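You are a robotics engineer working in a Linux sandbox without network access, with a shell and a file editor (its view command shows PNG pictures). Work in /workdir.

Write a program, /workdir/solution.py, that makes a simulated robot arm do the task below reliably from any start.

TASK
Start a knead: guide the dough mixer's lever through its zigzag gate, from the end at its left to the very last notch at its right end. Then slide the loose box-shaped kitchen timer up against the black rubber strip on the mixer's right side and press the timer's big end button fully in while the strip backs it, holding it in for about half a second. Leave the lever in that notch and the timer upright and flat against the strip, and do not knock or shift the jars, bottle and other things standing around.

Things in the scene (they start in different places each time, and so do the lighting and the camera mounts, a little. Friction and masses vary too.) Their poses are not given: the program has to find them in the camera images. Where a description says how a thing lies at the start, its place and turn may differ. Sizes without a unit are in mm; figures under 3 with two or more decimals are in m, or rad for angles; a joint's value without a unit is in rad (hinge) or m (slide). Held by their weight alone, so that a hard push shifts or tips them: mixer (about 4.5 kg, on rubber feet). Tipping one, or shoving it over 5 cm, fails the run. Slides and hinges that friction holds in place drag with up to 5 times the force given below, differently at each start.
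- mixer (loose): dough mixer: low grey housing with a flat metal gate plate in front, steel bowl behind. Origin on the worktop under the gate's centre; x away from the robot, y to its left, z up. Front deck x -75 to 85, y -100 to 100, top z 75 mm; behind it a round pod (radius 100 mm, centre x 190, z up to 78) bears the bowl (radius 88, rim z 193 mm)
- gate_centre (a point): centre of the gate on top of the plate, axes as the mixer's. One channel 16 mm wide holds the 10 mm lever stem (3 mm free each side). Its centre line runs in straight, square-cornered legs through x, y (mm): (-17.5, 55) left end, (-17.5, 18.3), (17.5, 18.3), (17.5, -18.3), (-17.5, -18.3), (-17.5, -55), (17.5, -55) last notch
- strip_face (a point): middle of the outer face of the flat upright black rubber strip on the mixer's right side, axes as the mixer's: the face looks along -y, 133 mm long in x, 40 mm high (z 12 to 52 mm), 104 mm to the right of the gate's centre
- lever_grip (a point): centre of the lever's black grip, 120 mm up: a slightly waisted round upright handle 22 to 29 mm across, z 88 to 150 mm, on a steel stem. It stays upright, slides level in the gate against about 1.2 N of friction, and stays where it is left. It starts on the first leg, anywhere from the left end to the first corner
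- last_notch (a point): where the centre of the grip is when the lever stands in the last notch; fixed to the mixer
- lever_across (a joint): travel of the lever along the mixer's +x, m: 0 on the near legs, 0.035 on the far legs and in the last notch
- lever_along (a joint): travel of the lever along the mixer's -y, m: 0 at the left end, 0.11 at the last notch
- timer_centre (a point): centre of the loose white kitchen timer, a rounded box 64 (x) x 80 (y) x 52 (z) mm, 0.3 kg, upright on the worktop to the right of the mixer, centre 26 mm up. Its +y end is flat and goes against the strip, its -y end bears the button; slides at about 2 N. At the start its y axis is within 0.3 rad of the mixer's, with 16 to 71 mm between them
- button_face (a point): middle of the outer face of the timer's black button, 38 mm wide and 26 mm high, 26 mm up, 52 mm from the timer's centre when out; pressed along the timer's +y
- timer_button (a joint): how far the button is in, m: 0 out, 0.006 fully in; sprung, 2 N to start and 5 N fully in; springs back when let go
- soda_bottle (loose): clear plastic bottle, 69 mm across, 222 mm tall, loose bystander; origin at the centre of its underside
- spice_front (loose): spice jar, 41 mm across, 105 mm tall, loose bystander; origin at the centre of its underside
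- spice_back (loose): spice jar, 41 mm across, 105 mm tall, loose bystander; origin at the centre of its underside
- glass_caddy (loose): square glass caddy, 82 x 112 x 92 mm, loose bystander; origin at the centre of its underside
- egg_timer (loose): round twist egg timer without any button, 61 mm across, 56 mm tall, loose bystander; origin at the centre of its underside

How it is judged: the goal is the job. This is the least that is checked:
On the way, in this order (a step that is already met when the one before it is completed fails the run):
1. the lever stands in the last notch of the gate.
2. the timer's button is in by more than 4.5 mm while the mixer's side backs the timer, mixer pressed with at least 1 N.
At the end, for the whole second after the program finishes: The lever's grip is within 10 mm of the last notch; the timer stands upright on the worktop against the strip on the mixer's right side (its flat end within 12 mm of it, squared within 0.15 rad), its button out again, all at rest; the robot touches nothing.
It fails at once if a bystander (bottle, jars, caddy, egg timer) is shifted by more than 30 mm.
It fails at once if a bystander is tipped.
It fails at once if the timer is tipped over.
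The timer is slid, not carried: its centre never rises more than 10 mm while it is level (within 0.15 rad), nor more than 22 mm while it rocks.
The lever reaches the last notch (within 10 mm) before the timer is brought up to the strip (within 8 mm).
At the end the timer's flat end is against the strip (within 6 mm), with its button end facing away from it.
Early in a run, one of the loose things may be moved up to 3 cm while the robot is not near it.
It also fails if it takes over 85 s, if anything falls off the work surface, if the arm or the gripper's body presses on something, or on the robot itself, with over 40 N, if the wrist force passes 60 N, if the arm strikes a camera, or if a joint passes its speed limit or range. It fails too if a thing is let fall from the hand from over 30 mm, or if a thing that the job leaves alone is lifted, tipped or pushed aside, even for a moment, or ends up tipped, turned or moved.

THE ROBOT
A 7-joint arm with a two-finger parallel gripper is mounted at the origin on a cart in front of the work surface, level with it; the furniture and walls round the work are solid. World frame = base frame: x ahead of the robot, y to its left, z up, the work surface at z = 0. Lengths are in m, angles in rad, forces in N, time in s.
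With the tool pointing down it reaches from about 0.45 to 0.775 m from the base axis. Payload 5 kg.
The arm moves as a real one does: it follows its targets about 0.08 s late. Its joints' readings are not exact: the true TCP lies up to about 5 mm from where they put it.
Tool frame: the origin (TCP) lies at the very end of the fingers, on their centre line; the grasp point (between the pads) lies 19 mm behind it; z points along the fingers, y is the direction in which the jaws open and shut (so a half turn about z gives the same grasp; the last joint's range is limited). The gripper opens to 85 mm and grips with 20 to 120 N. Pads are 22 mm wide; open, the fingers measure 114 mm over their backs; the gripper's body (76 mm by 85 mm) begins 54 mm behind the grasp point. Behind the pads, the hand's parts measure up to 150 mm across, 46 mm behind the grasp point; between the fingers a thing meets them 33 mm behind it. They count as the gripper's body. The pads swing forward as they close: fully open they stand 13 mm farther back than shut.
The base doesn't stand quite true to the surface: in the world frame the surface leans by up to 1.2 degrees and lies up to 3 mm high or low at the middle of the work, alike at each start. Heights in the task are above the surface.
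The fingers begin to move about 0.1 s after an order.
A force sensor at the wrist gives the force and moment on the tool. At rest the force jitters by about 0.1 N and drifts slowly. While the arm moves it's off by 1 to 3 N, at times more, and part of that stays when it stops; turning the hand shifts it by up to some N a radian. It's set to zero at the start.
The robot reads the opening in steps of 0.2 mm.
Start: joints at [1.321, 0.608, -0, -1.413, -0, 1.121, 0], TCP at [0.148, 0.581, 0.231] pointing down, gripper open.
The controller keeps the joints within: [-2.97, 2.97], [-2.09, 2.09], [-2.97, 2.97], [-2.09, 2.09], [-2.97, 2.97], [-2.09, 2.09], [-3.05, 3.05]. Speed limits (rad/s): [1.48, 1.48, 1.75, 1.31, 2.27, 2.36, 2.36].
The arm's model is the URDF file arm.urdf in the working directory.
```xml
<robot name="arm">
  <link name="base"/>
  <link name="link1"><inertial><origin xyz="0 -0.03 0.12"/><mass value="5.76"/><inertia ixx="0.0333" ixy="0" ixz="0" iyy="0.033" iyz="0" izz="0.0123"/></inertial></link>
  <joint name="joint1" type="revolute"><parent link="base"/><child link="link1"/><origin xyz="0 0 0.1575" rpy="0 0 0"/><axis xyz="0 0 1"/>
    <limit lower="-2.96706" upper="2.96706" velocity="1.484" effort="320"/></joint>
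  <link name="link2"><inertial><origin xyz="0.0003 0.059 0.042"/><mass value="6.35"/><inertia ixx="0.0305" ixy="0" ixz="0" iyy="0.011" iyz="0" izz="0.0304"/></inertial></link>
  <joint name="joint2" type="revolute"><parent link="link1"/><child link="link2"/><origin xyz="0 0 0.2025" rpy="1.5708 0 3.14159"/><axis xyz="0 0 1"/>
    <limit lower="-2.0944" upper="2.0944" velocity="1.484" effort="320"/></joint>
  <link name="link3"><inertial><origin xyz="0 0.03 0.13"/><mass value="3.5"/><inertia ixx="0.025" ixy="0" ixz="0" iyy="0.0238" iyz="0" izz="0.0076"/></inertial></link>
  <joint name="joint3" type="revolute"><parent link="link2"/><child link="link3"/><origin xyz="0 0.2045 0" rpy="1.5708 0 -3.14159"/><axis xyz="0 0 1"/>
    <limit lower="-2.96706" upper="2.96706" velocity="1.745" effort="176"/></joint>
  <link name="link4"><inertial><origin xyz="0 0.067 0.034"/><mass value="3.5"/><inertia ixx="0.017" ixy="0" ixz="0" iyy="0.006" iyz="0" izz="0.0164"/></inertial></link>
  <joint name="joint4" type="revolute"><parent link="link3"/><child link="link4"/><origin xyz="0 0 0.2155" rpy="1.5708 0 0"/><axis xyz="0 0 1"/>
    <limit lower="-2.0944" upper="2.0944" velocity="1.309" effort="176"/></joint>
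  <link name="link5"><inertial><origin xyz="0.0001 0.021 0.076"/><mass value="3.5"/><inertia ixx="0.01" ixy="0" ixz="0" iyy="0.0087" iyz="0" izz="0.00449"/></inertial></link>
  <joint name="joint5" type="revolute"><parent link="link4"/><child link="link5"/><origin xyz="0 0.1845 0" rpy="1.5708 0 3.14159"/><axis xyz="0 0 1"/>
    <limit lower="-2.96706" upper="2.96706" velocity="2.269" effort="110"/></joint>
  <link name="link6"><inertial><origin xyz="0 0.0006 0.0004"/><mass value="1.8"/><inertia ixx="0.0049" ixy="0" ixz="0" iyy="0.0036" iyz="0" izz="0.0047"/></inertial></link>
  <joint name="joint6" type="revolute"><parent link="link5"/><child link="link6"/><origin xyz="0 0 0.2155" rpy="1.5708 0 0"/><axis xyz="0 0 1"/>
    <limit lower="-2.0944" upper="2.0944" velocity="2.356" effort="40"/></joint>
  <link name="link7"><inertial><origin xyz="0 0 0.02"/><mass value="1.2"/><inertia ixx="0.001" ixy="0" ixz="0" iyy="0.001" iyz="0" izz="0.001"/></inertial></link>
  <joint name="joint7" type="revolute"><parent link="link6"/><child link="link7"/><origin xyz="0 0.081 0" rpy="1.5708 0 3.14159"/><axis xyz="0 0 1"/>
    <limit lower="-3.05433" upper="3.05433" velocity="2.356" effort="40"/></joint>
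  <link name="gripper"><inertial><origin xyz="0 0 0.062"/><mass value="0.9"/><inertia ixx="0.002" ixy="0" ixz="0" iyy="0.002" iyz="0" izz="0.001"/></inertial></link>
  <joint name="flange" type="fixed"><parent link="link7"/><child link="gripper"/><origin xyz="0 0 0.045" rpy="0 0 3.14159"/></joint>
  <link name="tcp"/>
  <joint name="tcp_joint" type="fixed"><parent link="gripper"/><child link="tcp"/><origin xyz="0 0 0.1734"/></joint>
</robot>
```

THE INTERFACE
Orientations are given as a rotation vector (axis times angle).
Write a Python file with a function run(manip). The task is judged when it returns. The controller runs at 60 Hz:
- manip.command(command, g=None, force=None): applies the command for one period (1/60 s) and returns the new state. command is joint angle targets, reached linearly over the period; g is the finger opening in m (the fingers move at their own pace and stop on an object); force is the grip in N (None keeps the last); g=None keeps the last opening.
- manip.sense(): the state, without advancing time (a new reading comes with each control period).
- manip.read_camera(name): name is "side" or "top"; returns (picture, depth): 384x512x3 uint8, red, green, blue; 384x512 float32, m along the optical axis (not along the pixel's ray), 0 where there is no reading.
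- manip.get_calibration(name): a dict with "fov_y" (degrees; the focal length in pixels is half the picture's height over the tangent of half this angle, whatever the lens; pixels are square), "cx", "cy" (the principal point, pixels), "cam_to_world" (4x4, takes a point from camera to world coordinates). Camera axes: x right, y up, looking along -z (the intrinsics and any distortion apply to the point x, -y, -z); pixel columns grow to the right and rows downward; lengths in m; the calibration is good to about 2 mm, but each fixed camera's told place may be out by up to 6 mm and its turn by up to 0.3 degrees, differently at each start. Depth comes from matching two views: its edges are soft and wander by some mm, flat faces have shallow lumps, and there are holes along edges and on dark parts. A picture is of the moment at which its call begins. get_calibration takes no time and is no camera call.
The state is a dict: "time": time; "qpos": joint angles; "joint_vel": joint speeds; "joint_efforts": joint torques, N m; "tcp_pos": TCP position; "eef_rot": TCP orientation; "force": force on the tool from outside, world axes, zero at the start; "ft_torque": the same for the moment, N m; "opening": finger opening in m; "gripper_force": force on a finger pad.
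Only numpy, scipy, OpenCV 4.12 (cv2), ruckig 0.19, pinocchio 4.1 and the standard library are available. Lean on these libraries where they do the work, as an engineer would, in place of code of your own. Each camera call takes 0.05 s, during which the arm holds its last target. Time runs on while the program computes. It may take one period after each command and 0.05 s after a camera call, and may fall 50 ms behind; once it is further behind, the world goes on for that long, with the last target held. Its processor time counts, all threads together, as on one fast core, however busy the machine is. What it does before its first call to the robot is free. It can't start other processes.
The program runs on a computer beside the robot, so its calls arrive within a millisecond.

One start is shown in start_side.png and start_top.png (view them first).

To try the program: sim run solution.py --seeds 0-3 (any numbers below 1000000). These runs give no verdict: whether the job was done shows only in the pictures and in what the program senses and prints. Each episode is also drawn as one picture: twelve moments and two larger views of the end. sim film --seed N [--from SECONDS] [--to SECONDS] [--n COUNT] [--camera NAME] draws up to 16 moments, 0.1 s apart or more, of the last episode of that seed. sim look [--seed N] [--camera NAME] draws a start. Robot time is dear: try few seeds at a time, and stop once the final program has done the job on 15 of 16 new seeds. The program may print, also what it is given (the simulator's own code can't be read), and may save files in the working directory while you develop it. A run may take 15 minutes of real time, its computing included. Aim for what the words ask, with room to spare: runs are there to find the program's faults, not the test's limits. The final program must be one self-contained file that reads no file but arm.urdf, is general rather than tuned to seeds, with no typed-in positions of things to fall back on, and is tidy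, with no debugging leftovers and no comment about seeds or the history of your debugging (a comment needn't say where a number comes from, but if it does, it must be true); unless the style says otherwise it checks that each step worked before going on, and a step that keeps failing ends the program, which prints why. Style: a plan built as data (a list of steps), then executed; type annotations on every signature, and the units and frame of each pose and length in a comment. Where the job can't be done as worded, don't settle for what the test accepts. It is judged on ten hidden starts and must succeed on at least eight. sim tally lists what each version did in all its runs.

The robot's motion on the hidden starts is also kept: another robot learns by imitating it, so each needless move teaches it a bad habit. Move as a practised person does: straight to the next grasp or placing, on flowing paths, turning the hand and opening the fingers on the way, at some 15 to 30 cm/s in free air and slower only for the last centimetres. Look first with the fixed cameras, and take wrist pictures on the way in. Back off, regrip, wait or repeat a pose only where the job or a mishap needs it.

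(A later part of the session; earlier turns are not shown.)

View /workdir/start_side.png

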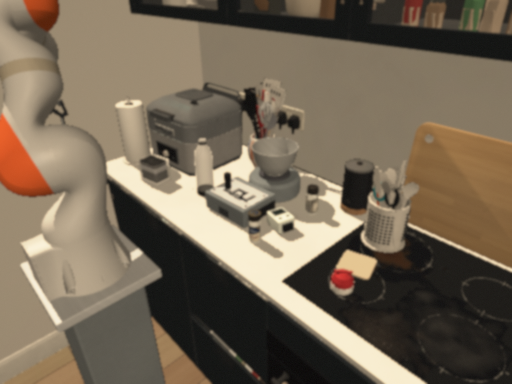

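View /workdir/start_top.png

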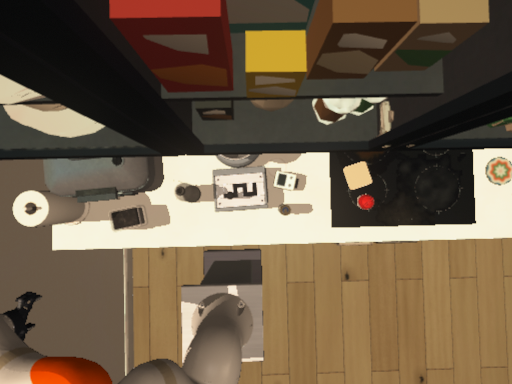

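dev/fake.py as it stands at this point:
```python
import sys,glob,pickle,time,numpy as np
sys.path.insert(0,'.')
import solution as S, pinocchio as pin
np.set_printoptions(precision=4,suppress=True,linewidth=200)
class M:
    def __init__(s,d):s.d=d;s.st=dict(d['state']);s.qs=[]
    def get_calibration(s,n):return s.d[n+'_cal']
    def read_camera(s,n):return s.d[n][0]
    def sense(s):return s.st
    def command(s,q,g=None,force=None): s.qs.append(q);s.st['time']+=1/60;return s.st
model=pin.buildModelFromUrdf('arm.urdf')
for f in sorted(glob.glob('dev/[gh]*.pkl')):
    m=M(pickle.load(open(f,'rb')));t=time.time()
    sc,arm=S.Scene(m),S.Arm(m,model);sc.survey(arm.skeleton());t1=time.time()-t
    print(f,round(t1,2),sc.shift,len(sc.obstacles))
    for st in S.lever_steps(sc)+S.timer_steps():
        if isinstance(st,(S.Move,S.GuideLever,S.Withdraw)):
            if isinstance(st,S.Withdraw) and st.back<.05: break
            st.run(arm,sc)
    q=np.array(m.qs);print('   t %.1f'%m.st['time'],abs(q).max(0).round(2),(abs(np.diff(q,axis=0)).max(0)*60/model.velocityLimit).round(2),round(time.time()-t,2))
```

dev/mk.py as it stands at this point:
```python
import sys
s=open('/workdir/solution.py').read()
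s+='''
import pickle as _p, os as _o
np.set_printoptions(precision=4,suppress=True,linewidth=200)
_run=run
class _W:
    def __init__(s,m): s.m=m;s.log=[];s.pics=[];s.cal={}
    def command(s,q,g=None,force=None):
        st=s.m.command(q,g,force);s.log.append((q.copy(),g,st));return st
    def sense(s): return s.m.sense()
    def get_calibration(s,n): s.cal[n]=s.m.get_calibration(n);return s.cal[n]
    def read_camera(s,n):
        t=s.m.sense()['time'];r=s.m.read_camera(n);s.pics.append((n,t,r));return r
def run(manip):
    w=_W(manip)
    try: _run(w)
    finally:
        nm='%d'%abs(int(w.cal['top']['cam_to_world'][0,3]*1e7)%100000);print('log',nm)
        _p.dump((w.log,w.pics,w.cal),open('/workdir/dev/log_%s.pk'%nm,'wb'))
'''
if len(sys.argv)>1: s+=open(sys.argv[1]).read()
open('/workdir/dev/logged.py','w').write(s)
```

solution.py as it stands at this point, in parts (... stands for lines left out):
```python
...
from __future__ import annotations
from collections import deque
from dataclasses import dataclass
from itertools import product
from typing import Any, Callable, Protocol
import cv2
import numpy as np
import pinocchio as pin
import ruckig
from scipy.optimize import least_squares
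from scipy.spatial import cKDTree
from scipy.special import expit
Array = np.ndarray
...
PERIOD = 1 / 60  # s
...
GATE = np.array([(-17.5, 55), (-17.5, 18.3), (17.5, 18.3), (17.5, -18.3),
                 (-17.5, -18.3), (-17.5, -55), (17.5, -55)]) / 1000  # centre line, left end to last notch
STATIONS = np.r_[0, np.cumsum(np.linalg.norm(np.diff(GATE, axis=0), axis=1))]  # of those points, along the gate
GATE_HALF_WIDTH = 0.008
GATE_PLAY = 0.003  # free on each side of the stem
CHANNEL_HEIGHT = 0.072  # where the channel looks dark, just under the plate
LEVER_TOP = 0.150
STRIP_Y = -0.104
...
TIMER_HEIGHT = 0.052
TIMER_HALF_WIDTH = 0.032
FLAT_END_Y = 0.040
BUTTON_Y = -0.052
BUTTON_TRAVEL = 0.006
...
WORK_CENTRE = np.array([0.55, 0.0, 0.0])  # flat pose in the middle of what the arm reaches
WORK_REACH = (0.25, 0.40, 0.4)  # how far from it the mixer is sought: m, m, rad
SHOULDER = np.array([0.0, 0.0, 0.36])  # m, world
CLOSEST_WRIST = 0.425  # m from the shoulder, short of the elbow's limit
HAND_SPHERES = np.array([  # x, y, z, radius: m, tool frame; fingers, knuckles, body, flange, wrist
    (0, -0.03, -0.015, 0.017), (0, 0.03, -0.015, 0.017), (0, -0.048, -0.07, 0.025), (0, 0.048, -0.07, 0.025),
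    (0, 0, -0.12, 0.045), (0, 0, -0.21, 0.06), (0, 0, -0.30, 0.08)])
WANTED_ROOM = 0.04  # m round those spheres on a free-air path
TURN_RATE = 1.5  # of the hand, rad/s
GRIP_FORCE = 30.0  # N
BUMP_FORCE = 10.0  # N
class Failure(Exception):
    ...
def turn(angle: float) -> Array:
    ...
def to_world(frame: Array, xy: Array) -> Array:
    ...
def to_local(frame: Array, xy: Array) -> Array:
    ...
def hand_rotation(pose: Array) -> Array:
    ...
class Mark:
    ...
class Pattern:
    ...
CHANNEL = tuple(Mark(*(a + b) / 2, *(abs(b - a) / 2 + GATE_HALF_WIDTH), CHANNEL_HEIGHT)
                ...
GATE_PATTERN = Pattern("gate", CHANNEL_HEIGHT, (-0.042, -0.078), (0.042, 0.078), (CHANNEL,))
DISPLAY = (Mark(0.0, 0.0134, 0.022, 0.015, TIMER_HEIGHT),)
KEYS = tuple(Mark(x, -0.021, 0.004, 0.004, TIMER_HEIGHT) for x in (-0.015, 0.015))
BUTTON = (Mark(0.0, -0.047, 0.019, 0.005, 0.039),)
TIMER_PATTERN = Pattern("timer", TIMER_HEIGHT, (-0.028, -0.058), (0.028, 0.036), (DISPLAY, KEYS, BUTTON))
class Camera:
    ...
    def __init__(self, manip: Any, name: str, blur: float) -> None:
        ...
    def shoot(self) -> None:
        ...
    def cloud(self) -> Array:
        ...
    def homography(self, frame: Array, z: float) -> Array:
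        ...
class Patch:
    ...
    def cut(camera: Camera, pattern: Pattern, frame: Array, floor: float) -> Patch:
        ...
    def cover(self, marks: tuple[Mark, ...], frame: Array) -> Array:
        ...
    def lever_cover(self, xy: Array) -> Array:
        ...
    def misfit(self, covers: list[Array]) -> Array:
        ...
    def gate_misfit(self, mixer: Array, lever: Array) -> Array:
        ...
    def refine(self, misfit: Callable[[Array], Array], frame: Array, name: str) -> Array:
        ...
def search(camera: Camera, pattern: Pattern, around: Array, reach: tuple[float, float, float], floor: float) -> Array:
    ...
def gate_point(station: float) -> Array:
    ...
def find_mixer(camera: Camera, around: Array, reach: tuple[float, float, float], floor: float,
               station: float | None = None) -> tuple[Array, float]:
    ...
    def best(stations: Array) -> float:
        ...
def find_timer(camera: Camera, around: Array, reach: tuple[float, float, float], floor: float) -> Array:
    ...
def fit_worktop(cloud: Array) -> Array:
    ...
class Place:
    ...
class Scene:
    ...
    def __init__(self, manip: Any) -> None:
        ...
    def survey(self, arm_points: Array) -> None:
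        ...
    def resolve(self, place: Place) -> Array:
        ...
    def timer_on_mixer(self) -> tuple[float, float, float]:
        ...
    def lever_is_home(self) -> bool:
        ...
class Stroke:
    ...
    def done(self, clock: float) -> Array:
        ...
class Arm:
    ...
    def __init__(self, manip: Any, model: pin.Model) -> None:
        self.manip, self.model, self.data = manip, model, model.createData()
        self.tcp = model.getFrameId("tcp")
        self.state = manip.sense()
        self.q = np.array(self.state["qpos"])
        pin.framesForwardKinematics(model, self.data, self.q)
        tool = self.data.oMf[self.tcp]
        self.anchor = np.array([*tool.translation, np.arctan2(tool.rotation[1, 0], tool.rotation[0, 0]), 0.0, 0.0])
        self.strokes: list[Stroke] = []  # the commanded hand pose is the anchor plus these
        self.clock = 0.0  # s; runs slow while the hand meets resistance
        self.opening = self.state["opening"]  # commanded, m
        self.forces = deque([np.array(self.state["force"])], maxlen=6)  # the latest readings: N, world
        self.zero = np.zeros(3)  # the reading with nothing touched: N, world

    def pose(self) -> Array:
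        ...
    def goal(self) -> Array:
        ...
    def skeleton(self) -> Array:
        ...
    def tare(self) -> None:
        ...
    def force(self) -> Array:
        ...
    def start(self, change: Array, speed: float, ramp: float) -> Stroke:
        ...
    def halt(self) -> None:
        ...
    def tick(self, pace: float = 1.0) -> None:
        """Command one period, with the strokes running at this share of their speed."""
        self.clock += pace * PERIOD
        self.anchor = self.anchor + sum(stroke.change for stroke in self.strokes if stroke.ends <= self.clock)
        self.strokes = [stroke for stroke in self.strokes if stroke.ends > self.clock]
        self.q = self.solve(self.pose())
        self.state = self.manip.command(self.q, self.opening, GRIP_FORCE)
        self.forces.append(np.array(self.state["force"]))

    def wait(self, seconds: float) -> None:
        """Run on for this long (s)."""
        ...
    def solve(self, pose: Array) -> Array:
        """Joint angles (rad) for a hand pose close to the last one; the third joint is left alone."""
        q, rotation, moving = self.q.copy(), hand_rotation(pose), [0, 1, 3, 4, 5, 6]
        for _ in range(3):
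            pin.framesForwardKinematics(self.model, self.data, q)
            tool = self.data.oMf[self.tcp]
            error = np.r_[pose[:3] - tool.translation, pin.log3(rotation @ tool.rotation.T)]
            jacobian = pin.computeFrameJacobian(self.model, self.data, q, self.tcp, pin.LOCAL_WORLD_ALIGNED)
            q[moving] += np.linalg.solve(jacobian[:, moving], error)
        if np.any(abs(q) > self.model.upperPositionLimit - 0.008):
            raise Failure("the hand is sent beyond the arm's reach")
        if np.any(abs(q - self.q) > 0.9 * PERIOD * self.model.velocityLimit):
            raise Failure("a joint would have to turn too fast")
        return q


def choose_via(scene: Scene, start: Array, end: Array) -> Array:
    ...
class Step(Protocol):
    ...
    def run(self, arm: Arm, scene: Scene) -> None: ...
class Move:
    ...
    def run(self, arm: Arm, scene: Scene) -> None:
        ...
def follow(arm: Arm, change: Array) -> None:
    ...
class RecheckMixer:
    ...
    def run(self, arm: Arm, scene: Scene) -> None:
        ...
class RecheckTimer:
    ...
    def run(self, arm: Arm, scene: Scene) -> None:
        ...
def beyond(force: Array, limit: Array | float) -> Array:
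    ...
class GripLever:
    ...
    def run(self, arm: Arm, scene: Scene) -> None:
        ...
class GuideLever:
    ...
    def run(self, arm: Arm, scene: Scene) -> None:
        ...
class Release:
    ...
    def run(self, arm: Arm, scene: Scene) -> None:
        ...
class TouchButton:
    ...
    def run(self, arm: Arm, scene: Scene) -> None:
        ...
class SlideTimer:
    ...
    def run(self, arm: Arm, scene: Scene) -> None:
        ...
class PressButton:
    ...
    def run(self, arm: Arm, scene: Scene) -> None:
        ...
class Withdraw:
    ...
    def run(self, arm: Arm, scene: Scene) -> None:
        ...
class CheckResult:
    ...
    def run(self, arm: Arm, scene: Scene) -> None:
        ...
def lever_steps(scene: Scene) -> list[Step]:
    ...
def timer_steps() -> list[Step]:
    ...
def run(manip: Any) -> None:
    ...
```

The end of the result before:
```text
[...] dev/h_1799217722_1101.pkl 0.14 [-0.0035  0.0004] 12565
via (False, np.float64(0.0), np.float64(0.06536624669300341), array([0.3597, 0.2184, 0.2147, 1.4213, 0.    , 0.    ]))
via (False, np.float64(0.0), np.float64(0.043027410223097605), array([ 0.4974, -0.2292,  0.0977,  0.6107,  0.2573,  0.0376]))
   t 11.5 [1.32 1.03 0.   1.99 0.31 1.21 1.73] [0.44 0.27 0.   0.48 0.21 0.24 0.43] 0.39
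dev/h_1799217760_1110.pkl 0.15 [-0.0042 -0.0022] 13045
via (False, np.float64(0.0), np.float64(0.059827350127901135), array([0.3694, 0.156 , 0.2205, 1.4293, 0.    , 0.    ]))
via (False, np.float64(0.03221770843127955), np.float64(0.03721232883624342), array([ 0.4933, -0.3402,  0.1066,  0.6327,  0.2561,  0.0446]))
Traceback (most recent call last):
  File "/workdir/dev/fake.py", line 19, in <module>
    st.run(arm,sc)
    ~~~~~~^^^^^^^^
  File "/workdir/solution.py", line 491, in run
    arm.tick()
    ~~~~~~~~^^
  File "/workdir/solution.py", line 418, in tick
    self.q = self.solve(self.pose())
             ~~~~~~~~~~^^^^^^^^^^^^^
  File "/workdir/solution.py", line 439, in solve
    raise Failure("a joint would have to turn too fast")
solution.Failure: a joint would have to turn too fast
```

```bash
cd /workdir; cat > dev/t.py <<'E'
import ruckig,numpy as np
for span,ramp in((1.2,.35),(.35,.35),(.45,.45),(.36,.35),(.2,.2),(.3,.3)):
    r,p=ruckig.InputParameter(1),ruckig.Trajectory(1)
    r.current_position,r.target_position=[0.],[1.]
    a=1/span/(.6*ramp);r.max_velocity,r.max_acceleration,r.max_jerk=[1/span],[a],[a/(.4*ramp)]
    print(ruckig.Ruckig(1).calculate(r,p),p.duration,span+ramp,p.at_time(p.duration))
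E
python dev/t.py; sed -i 's/^    q=np.array(m.qs);print/    qq=abs(np.diff(m.qs,axis=0))[:,3]*60;k=qq.argmax();print(k\/60,qq[k-3:k+4])\n    q=np.array(m.qs);print/' dev/fake.py; python dev/fake.py 2>&1| grep -v via | head -40
```

```text
dev/g0_909.pkl 0.32 [-0.0026  0.0028] 12302
0.38333333333333336 [0.6036 0.6153 0.6228 0.6262 0.6257 0.6214 0.6142]
   t 11.3 [1.32 1.11 0.   1.99 0.35 1.25 1.78] [0.45 0.25 0.   0.48 0.19 0.21 0.48] 0.79
dev/g1_913.pkl 0.32 [ 0.0016 -0.0077] 11611
10.516666666666667 [0.6595 0.6687 0.6768 0.6811 0.679  0.6699 0.6536]
   t 11.9 [1.32 1.14 0.   1.97 0.3  1.32 1.99] [0.46 0.29 0.   0.52 0.17 0.25 0.52] 0.81
dev/g2_911.pkl 0.21 [0.0014 0.0024] 11911
10.4 [0.7003 0.7165 0.7262 0.7292 0.725  0.7132 0.6935]
   t 11.7 [1.32 1.11 0.   2.   0.29 1.3  1.81] [0.46 0.31 0.   0.56 0.19 0.27 0.47] 0.44
dev/g3_910.pkl 0.15 [0.0003 0.005 ] 12435
0.38333333333333336 [0.5662 0.5768 0.5833 0.586  0.585  0.5804 0.5731]
   t 11.7 [1.32 1.08 0.   1.92 0.4  1.18 1.73] [0.43 0.23 0.   0.45 0.19 0.18 0.47] 0.37
dev/h_1799217411_1035.pkl 0.16 [-0.0001  0.0018] 12856
0.38333333333333336 [0.6234 0.6358 0.6438 0.6475 0.6473 0.6432 0.636 ]
   t 12.3 [1.32 0.98 0.   2.03 0.41 1.12 1.89] [0.47 0.29 0.   0.49 0.19 0.14 0.44] 0.44
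dev/h_1799217416_1034.pkl 0.17 [0.0032 0.0049] 12410
0.38333333333333336 [0.6333 0.6459 0.6541 0.6581 0.658  0.6539 0.6468]
   t 11.4 [1.32 1.06 0.   2.05 0.3  1.25 1.89] [0.48 0.29 0.   0.5  0.19 0.25 0.49] 0.5
dev/h_1799217420_1032.pkl 0.22 [ 0.0003 -0.0026] 12674
10.25 [0.7245 0.7413 0.7515 0.7547 0.7505 0.7385 0.7183]
   t 11.6 [1.32 1.16 0.   2.04 0.27 1.37 1.86] [0.47 0.32 0.   0.58 0.18 0.27 0.47] 0.65
dev/h_1799217448_1041.pkl 0.28 [-0.0029  0.0022] 12156
10.533333333333333 [0.9546 0.9786 0.9942 1.0007 0.9975 0.9841 0.9598]
   t 11.9 [1.32 1.17 0.   2.02 0.23 1.42 1.97] [0.48 0.4  0.   0.76 0.17 0.33 0.5 ] 0.7
dev/h_1799217590_1074.pkl 0.26 [-0.0008  0.0026] 12615
0.38333333333333336 [0.6358 0.6485 0.6568 0.6608 0.6607 0.6567 0.6496]
   t 12.0 [1.32 1.17 0.   2.05 0.33 1.32 1.92] [0.47 0.27 0.   0.5  0.18 0.22 0.51] 0.75
dev/h_1799217616_1068.pkl 0.26 [ 0.0003 -0.0032] 12751
0.38333333333333336 [0.6101 0.622  0.6296 0.6332 0.6327 0.6285 0.6213]
   t 11.2 [1.32 0.89 0.   2.   0.46 1.12 1.76] [0.45 0.25 0.   0.48 0.21 0.15 0.44] 0.71
dev/h_1799217619_1092.pkl 0.3 [0.0023 0.0008] 13039
10.55 [0.9734 0.9935 1.0048 1.0065 0.998  0.9782 0.9463]
   t 11.9 [1.32 1.26 0.   1.93 0.27 1.48 1.77] [0.43 0.4  0.   0.77 0.18 0.33 0.46] 0.79
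dev/h_1799217638_1071.pkl 0.26 [-0.0065  0.0024] 12549
0.38333333333333336 [0.6138 0.6258 0.6336 0.6371 0.6368 0.6326 0.6254]
   t 11.7 [1.32 1.05 0.   2.01 0.42 1.13 1.94] [0.45 0.25 0.   0.49 0.18 0.15 0.49] 0.79
dev/h_1799217722_1101.pkl 0.31 [-0.0035  0.0004] 12565
0.38333333333333336 [0.6041 0.6158 0.6233 0.6267 0.6262 0.6219 0.6147]
   t 11.5 [1.32 1.03 0.   1.99 0.31 1.21 1.73] [0.44 0.27 0.   0.48 0.21 0.24 0.43] 0.59
dev/h_1799217760_1110.pkl 0.21 [-0.0042 -0.0022] 13045
Traceback (most recent call last):
  File "/workdir/dev/t.py", line 1, in <module>
    import ruckig,numpy as np
ImportError: libstdc++.so.6: cannot open shared object file: No such file or directory
```

```bash
cd /workdir; python - <<'E'
s=open('solution.py').read()
s=s.replace("lean=0.4)","lean=0.25)")
s=s.replace("""        self.clock += pace * PERIOD
""","""        self.clock += pace * self.throttle * PERIOD
""")
s=s.replace("""        self.q = self.solve(self.pose())
""","""        q = self.solve(self.pose())
        haste = np.max(abs(q - self.q) / self.model.velocityLimit) / PERIOD  # share of a joint's speed limit
        if haste > 0.9:
            raise Failure("a joint would have to turn too fast")
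        self.q, self.throttle = q, min(1.0, self.throttle * 0.65 / max(haste, 0.62))
""")
s=s.replace("""        if np.any(abs(q - self.q) > 0.9 * PERIOD * self.model.velocityLimit):
            raise Failure("a joint would have to turn too fast")
""","")
s=s.replace("""        self.opening = self.state["opening"]  # commanded, m
""","""        self.throttle = 1.0  # slows the clock when a joint nears its speed limit
        self.opening = self.state["opening"]  # commanded, m
""")
open('solution.py','w').write(s)
E
python dev/fake.py | grep ' t '; python dev/mk.py; sim run dev/logged.py --seeds 1-2
```

```text
   t 11.3 [1.32 1.04 0.   1.99 0.25 1.12 1.78] [0.45 0.25 0.   0.48 0.13 0.14 0.49] 0.86
   t 11.8 [1.32 1.05 0.   1.97 0.21 1.15 1.99] [0.46 0.28 0.   0.47 0.11 0.17 0.52] 0.87
   t 11.7 [1.32 1.03 0.   2.   0.21 1.13 1.81] [0.46 0.28 0.   0.48 0.13 0.18 0.46] 0.86
   t 11.6 [1.32 1.02 0.   1.92 0.28 1.12 1.72] [0.43 0.23 0.   0.45 0.12 0.12 0.48] 0.69
   t 12.3 [1.32 0.92 0.   2.03 0.29 1.12 1.89] [0.47 0.29 0.   0.49 0.12 0.1  0.47] 0.4
   t 11.4 [1.32 0.98 0.   2.05 0.22 1.12 1.89] [0.48 0.29 0.   0.5  0.13 0.17 0.5 ] 0.46
   t 11.6 [1.32 1.07 0.   2.04 0.2  1.19 1.85] [0.47 0.27 0.   0.5  0.12 0.18 0.46] 0.65
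   t 11.9 [1.32 1.07 0.   2.02 0.17 1.22 1.96] [0.48 0.3  0.   0.58 0.11 0.23 0.48] 0.68
   t 12.0 [1.32 1.09 0.   2.05 0.23 1.17 1.92] [0.47 0.27 0.   0.5  0.11 0.15 0.51] 0.7
   t 11.2 [1.32 0.84 0.   2.   0.33 1.12 1.75] [0.45 0.25 0.   0.48 0.14 0.11 0.45] 0.72
   t 11.9 [1.32 1.16 0.   1.93 0.19 1.29 1.77] [0.43 0.29 0.   0.56 0.12 0.22 0.45] 0.57
   t 11.7 [1.32 0.99 0.   2.01 0.29 1.12 1.94] [0.45 0.25 0.   0.49 0.11 0.11 0.5 ] 0.42
   t 11.4 [1.32 0.95 0.   1.99 0.22 1.12 1.73] [0.44 0.25 0.   0.48 0.14 0.16 0.42] 0.61
   t 12.0 [1.32 1.12 0.   2.04 0.17 1.27 1.91] [0.47 0.34 0.   0.67 0.11 0.25 0.49] 0.76
seed 1: ran (18.6 s)
  peaks (forces smoothed over 0.04 s; joint_speed as a share of its limit): {'wrist_N': 12.86, 'joint_speed': 0.5}
  printed:
    survey [ 0.4946 -0.0562  0.1127] 0.009 (np.float64(0.019258409398214837), np.float64(0.025400758273774457), np.float64(0.023789924333090642)) [ 0.0015 -0.0077] [-0.0036 -0.005   0.0027]
    Move 0.1
    via (False, np.float64(0.06), np.float64(0.0473796115019427), array([0.4248, 0.0701, 0.2699, 1.6292, 0.    , 0.    ]))
    Move 2.65
    RecheckMixer 3.02
    moved [-0.0004 -0.0001  0.0157]
    Move 3.07
    GripLever 4.03
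    grip 0.027084 [0.0017 0.0002 0.0007]
    GuideLever 5.28
    GuideLever 5.9
    GuideLever 6.68
    GuideLever 7.5
    GuideLever 8.28
    GuideLever 9.1
    Release 10.08
    Withdraw 10.25
    Move 10.67
    via (False, np.float64(0.0), np.float64(0.05410337805359485), array([ 0.5407, -0.2611,  0.0975,  0.678 ,  0.161 ,  0.0221]))
    RecheckTimer 12.42
    recheck [ 0.4948 -0.0558  0.1189] 0.21075 [ 0.533  -0.2225  0.0964] (np.float64(0.019065315457827445), np.float64(0.026078391531321285), np.float64(-0.02254171571287779))
    Move 12.47
    TouchButton 13.45
    touch [ 0.     -0.0649] 14.4833
    SlideTimer 14.48
    slid 0.026172721009037586 0.026078391531321285 15.2333
    PressButton 15.23
    pressed 0.003816104882721969 16.1
    Withdraw 16.1
    Withdraw 16.47
    CheckResult 17.25
    final [ 0.4948 -0.0558  0.1188] 0.21075 0.021833755713557057 0.00106153988939163 -0.028272091117856085
    log 71726
seed 2: stopped at 3.13 s: the program stopped with an error, or used up its computing time (3.13 s, 0.05 s of it while the program computed)
  peaks (forces smoothed over 0.04 s; joint_speed as a share of its limit): {'wrist_N': 2.35, 'joint_speed': 0.44}
  printed:
    Traceback (most recent call last):
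      File "/workdir/dev/logged.py", line 763, in run
        try: _run(w)
             ~~~~^^^
      File "/workdir/dev/logged.py", line 748, in run
        step.run(arm, scene)
        ~~~~~~~~^^^^^^^^^^^^
      File "/workdir/dev/logged.py", line 513, in run
        seen, _ = find_mixer(scene.side, scene.mixer_from_side, (0.04, 0.04, 0.2), scene.side_floor, scene.station)
                  ~~~~~~~~~~^^^^^^^^^^^^^^^^^^^^^^^^^^^^^^^^^^^^^^^^^^^^^^^^^^^^^^^^^^^^^^^^^^^^^^^^^^^^^^^^^^^^^^^
      File "/workdir/dev/logged.py", line 259, in find_mixer
        mixer = patch.refine(lambda pose: patch.gate_misfit(pose, lever), mixer, "gate")
      File "/workdir/dev/logged.py", line 207, in refine
        raise Failure(f"the {name} cannot be made out in the picture")
    program.Failure: the gate cannot be made out in the picture
    survey [ 0.5553 -0.0543 -0.1173] 0.024 (np.float64(0.03094818237873128), np.float64(0.061418691474739454), np.float64(-0.12993982927664943)) [0.0002 0.0048] [-0.0002 -0.0035  0.004 ]
    Move 0.1
    via (False, np.float64(0.0), np.float64(0.04802597151062425), array([0.404 , 0.1926, 0.2168, 1.4071, 0.    , 0.    ]))
    Move 2.72
    RecheckMixer 3.08
    log 36594
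seed 1 drawn, picture: /workdir/pics/film_16_1.png
seed 2 drawn, picture: /workdir/pics/film_16_2.png
2 run
```

View /workdir/pics/film_16_1.png

```bash
cd /workdir; cat > dev/plot.py <<'E'
import pickle,sys,numpy as np,cv2
def plot(nm,t0=None,t1=None):
    log,pics,cal=pickle.load(open('dev/log_%s.pk'%nm,'rb'))
    t=np.array([l[2]['time'] for l in log]);F=np.array([l[2]['force'] for l in log]);P=np.array([l[2]['tcp_pos'] for l in log])
    M=np.array([l[2]['ft_torque'] for l in log])
    op=np.array([[l[2]['opening']*1e3,l[1]*1e3,l[2]['gripper_force']] for l in log]);V=np.gradient(P,t,axis=0)*1e3
    t0=t[0] if t0 is None else t0;t1=t1 or t[-1];m=(t>=t0)&(t<=t1);out=[]
    for name,Y,h in(('F',F,330),('M',M,170),('open/cmd/gf',op,170),('vel',np.c_[V,np.linalg.norm(V,axis=1)],220)):
        im=np.full((h,1500,3),255,'u1');lo,hi=Y[m].min(),Y[m].max()
        X=lambda t:(40+(t-t0)/(t1-t0)*1450).astype(int);Z=lambda y:(h-12-(y-lo)/(hi-lo)*(h-24)).astype(int)
        st=10**np.floor(np.log10((hi-lo)/2));st*=2 if (hi-lo)/st>10 else 1
        for g in np.arange(np.ceil(lo/st)*st,hi,st):cv2.line(im,(40,Z(g)),(1500,Z(g)),(220,)*3);cv2.putText(im,'%.3g'%round(g,4),(0,Z(g)+4),0,.4,(0,0,0))
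        for g in np.arange(np.ceil(t0),t1,1 if t1-t0>8 else .5):cv2.line(im,(X(g),0),(X(g),h),(220,)*3);cv2.putText(im,'%g'%g,(X(g),h-1),0,.4,(0,0,0))
        for k,c in zip(range(Y.shape[1]),((0,0,255),(0,160,0),(255,0,0),(0,0,0))):cv2.polylines(im,[np.c_[X(t[m]),Z(Y[m,k])].astype('i4')],False,c)
        cv2.putText(im,name+' '+nm,(50,12),0,.5,(0,0,0));out.append(im)
    return np.vstack(out),pics
def crops(pics):
    return np.hstack([cv2.resize((p[2][0][130:255,200:340] if p[0]=='top' else p[2][0][130:255,180:320])[...,::-1],None,fx=2.5,fy=2.5,interpolation=cv2.INTER_CUBIC) for p in pics])
if __name__=='__main__':
    im,pics=plot(sys.argv[1],*map(float,sys.argv[2:]));cv2.imwrite('dev/p.png',im);cv2.imwrite('dev/c.png',crops(pics))
E
python dev/plot.py 36594; cp dev/c.png dev/c2.png; python dev/plot.py 71726; python -c "
import cv2,numpy as np
a=cv2.imread('dev/c.png');b=cv2.imread('dev/c2.png');b=np.pad(b,((0,0),(0,a.shape[1]-b.shape[1]),(0,0)));cv2.imwrite('dev/c.png',np.vstack([a,b]))"
```

View /workdir/dev/p.png

View /workdir/dev/c.png

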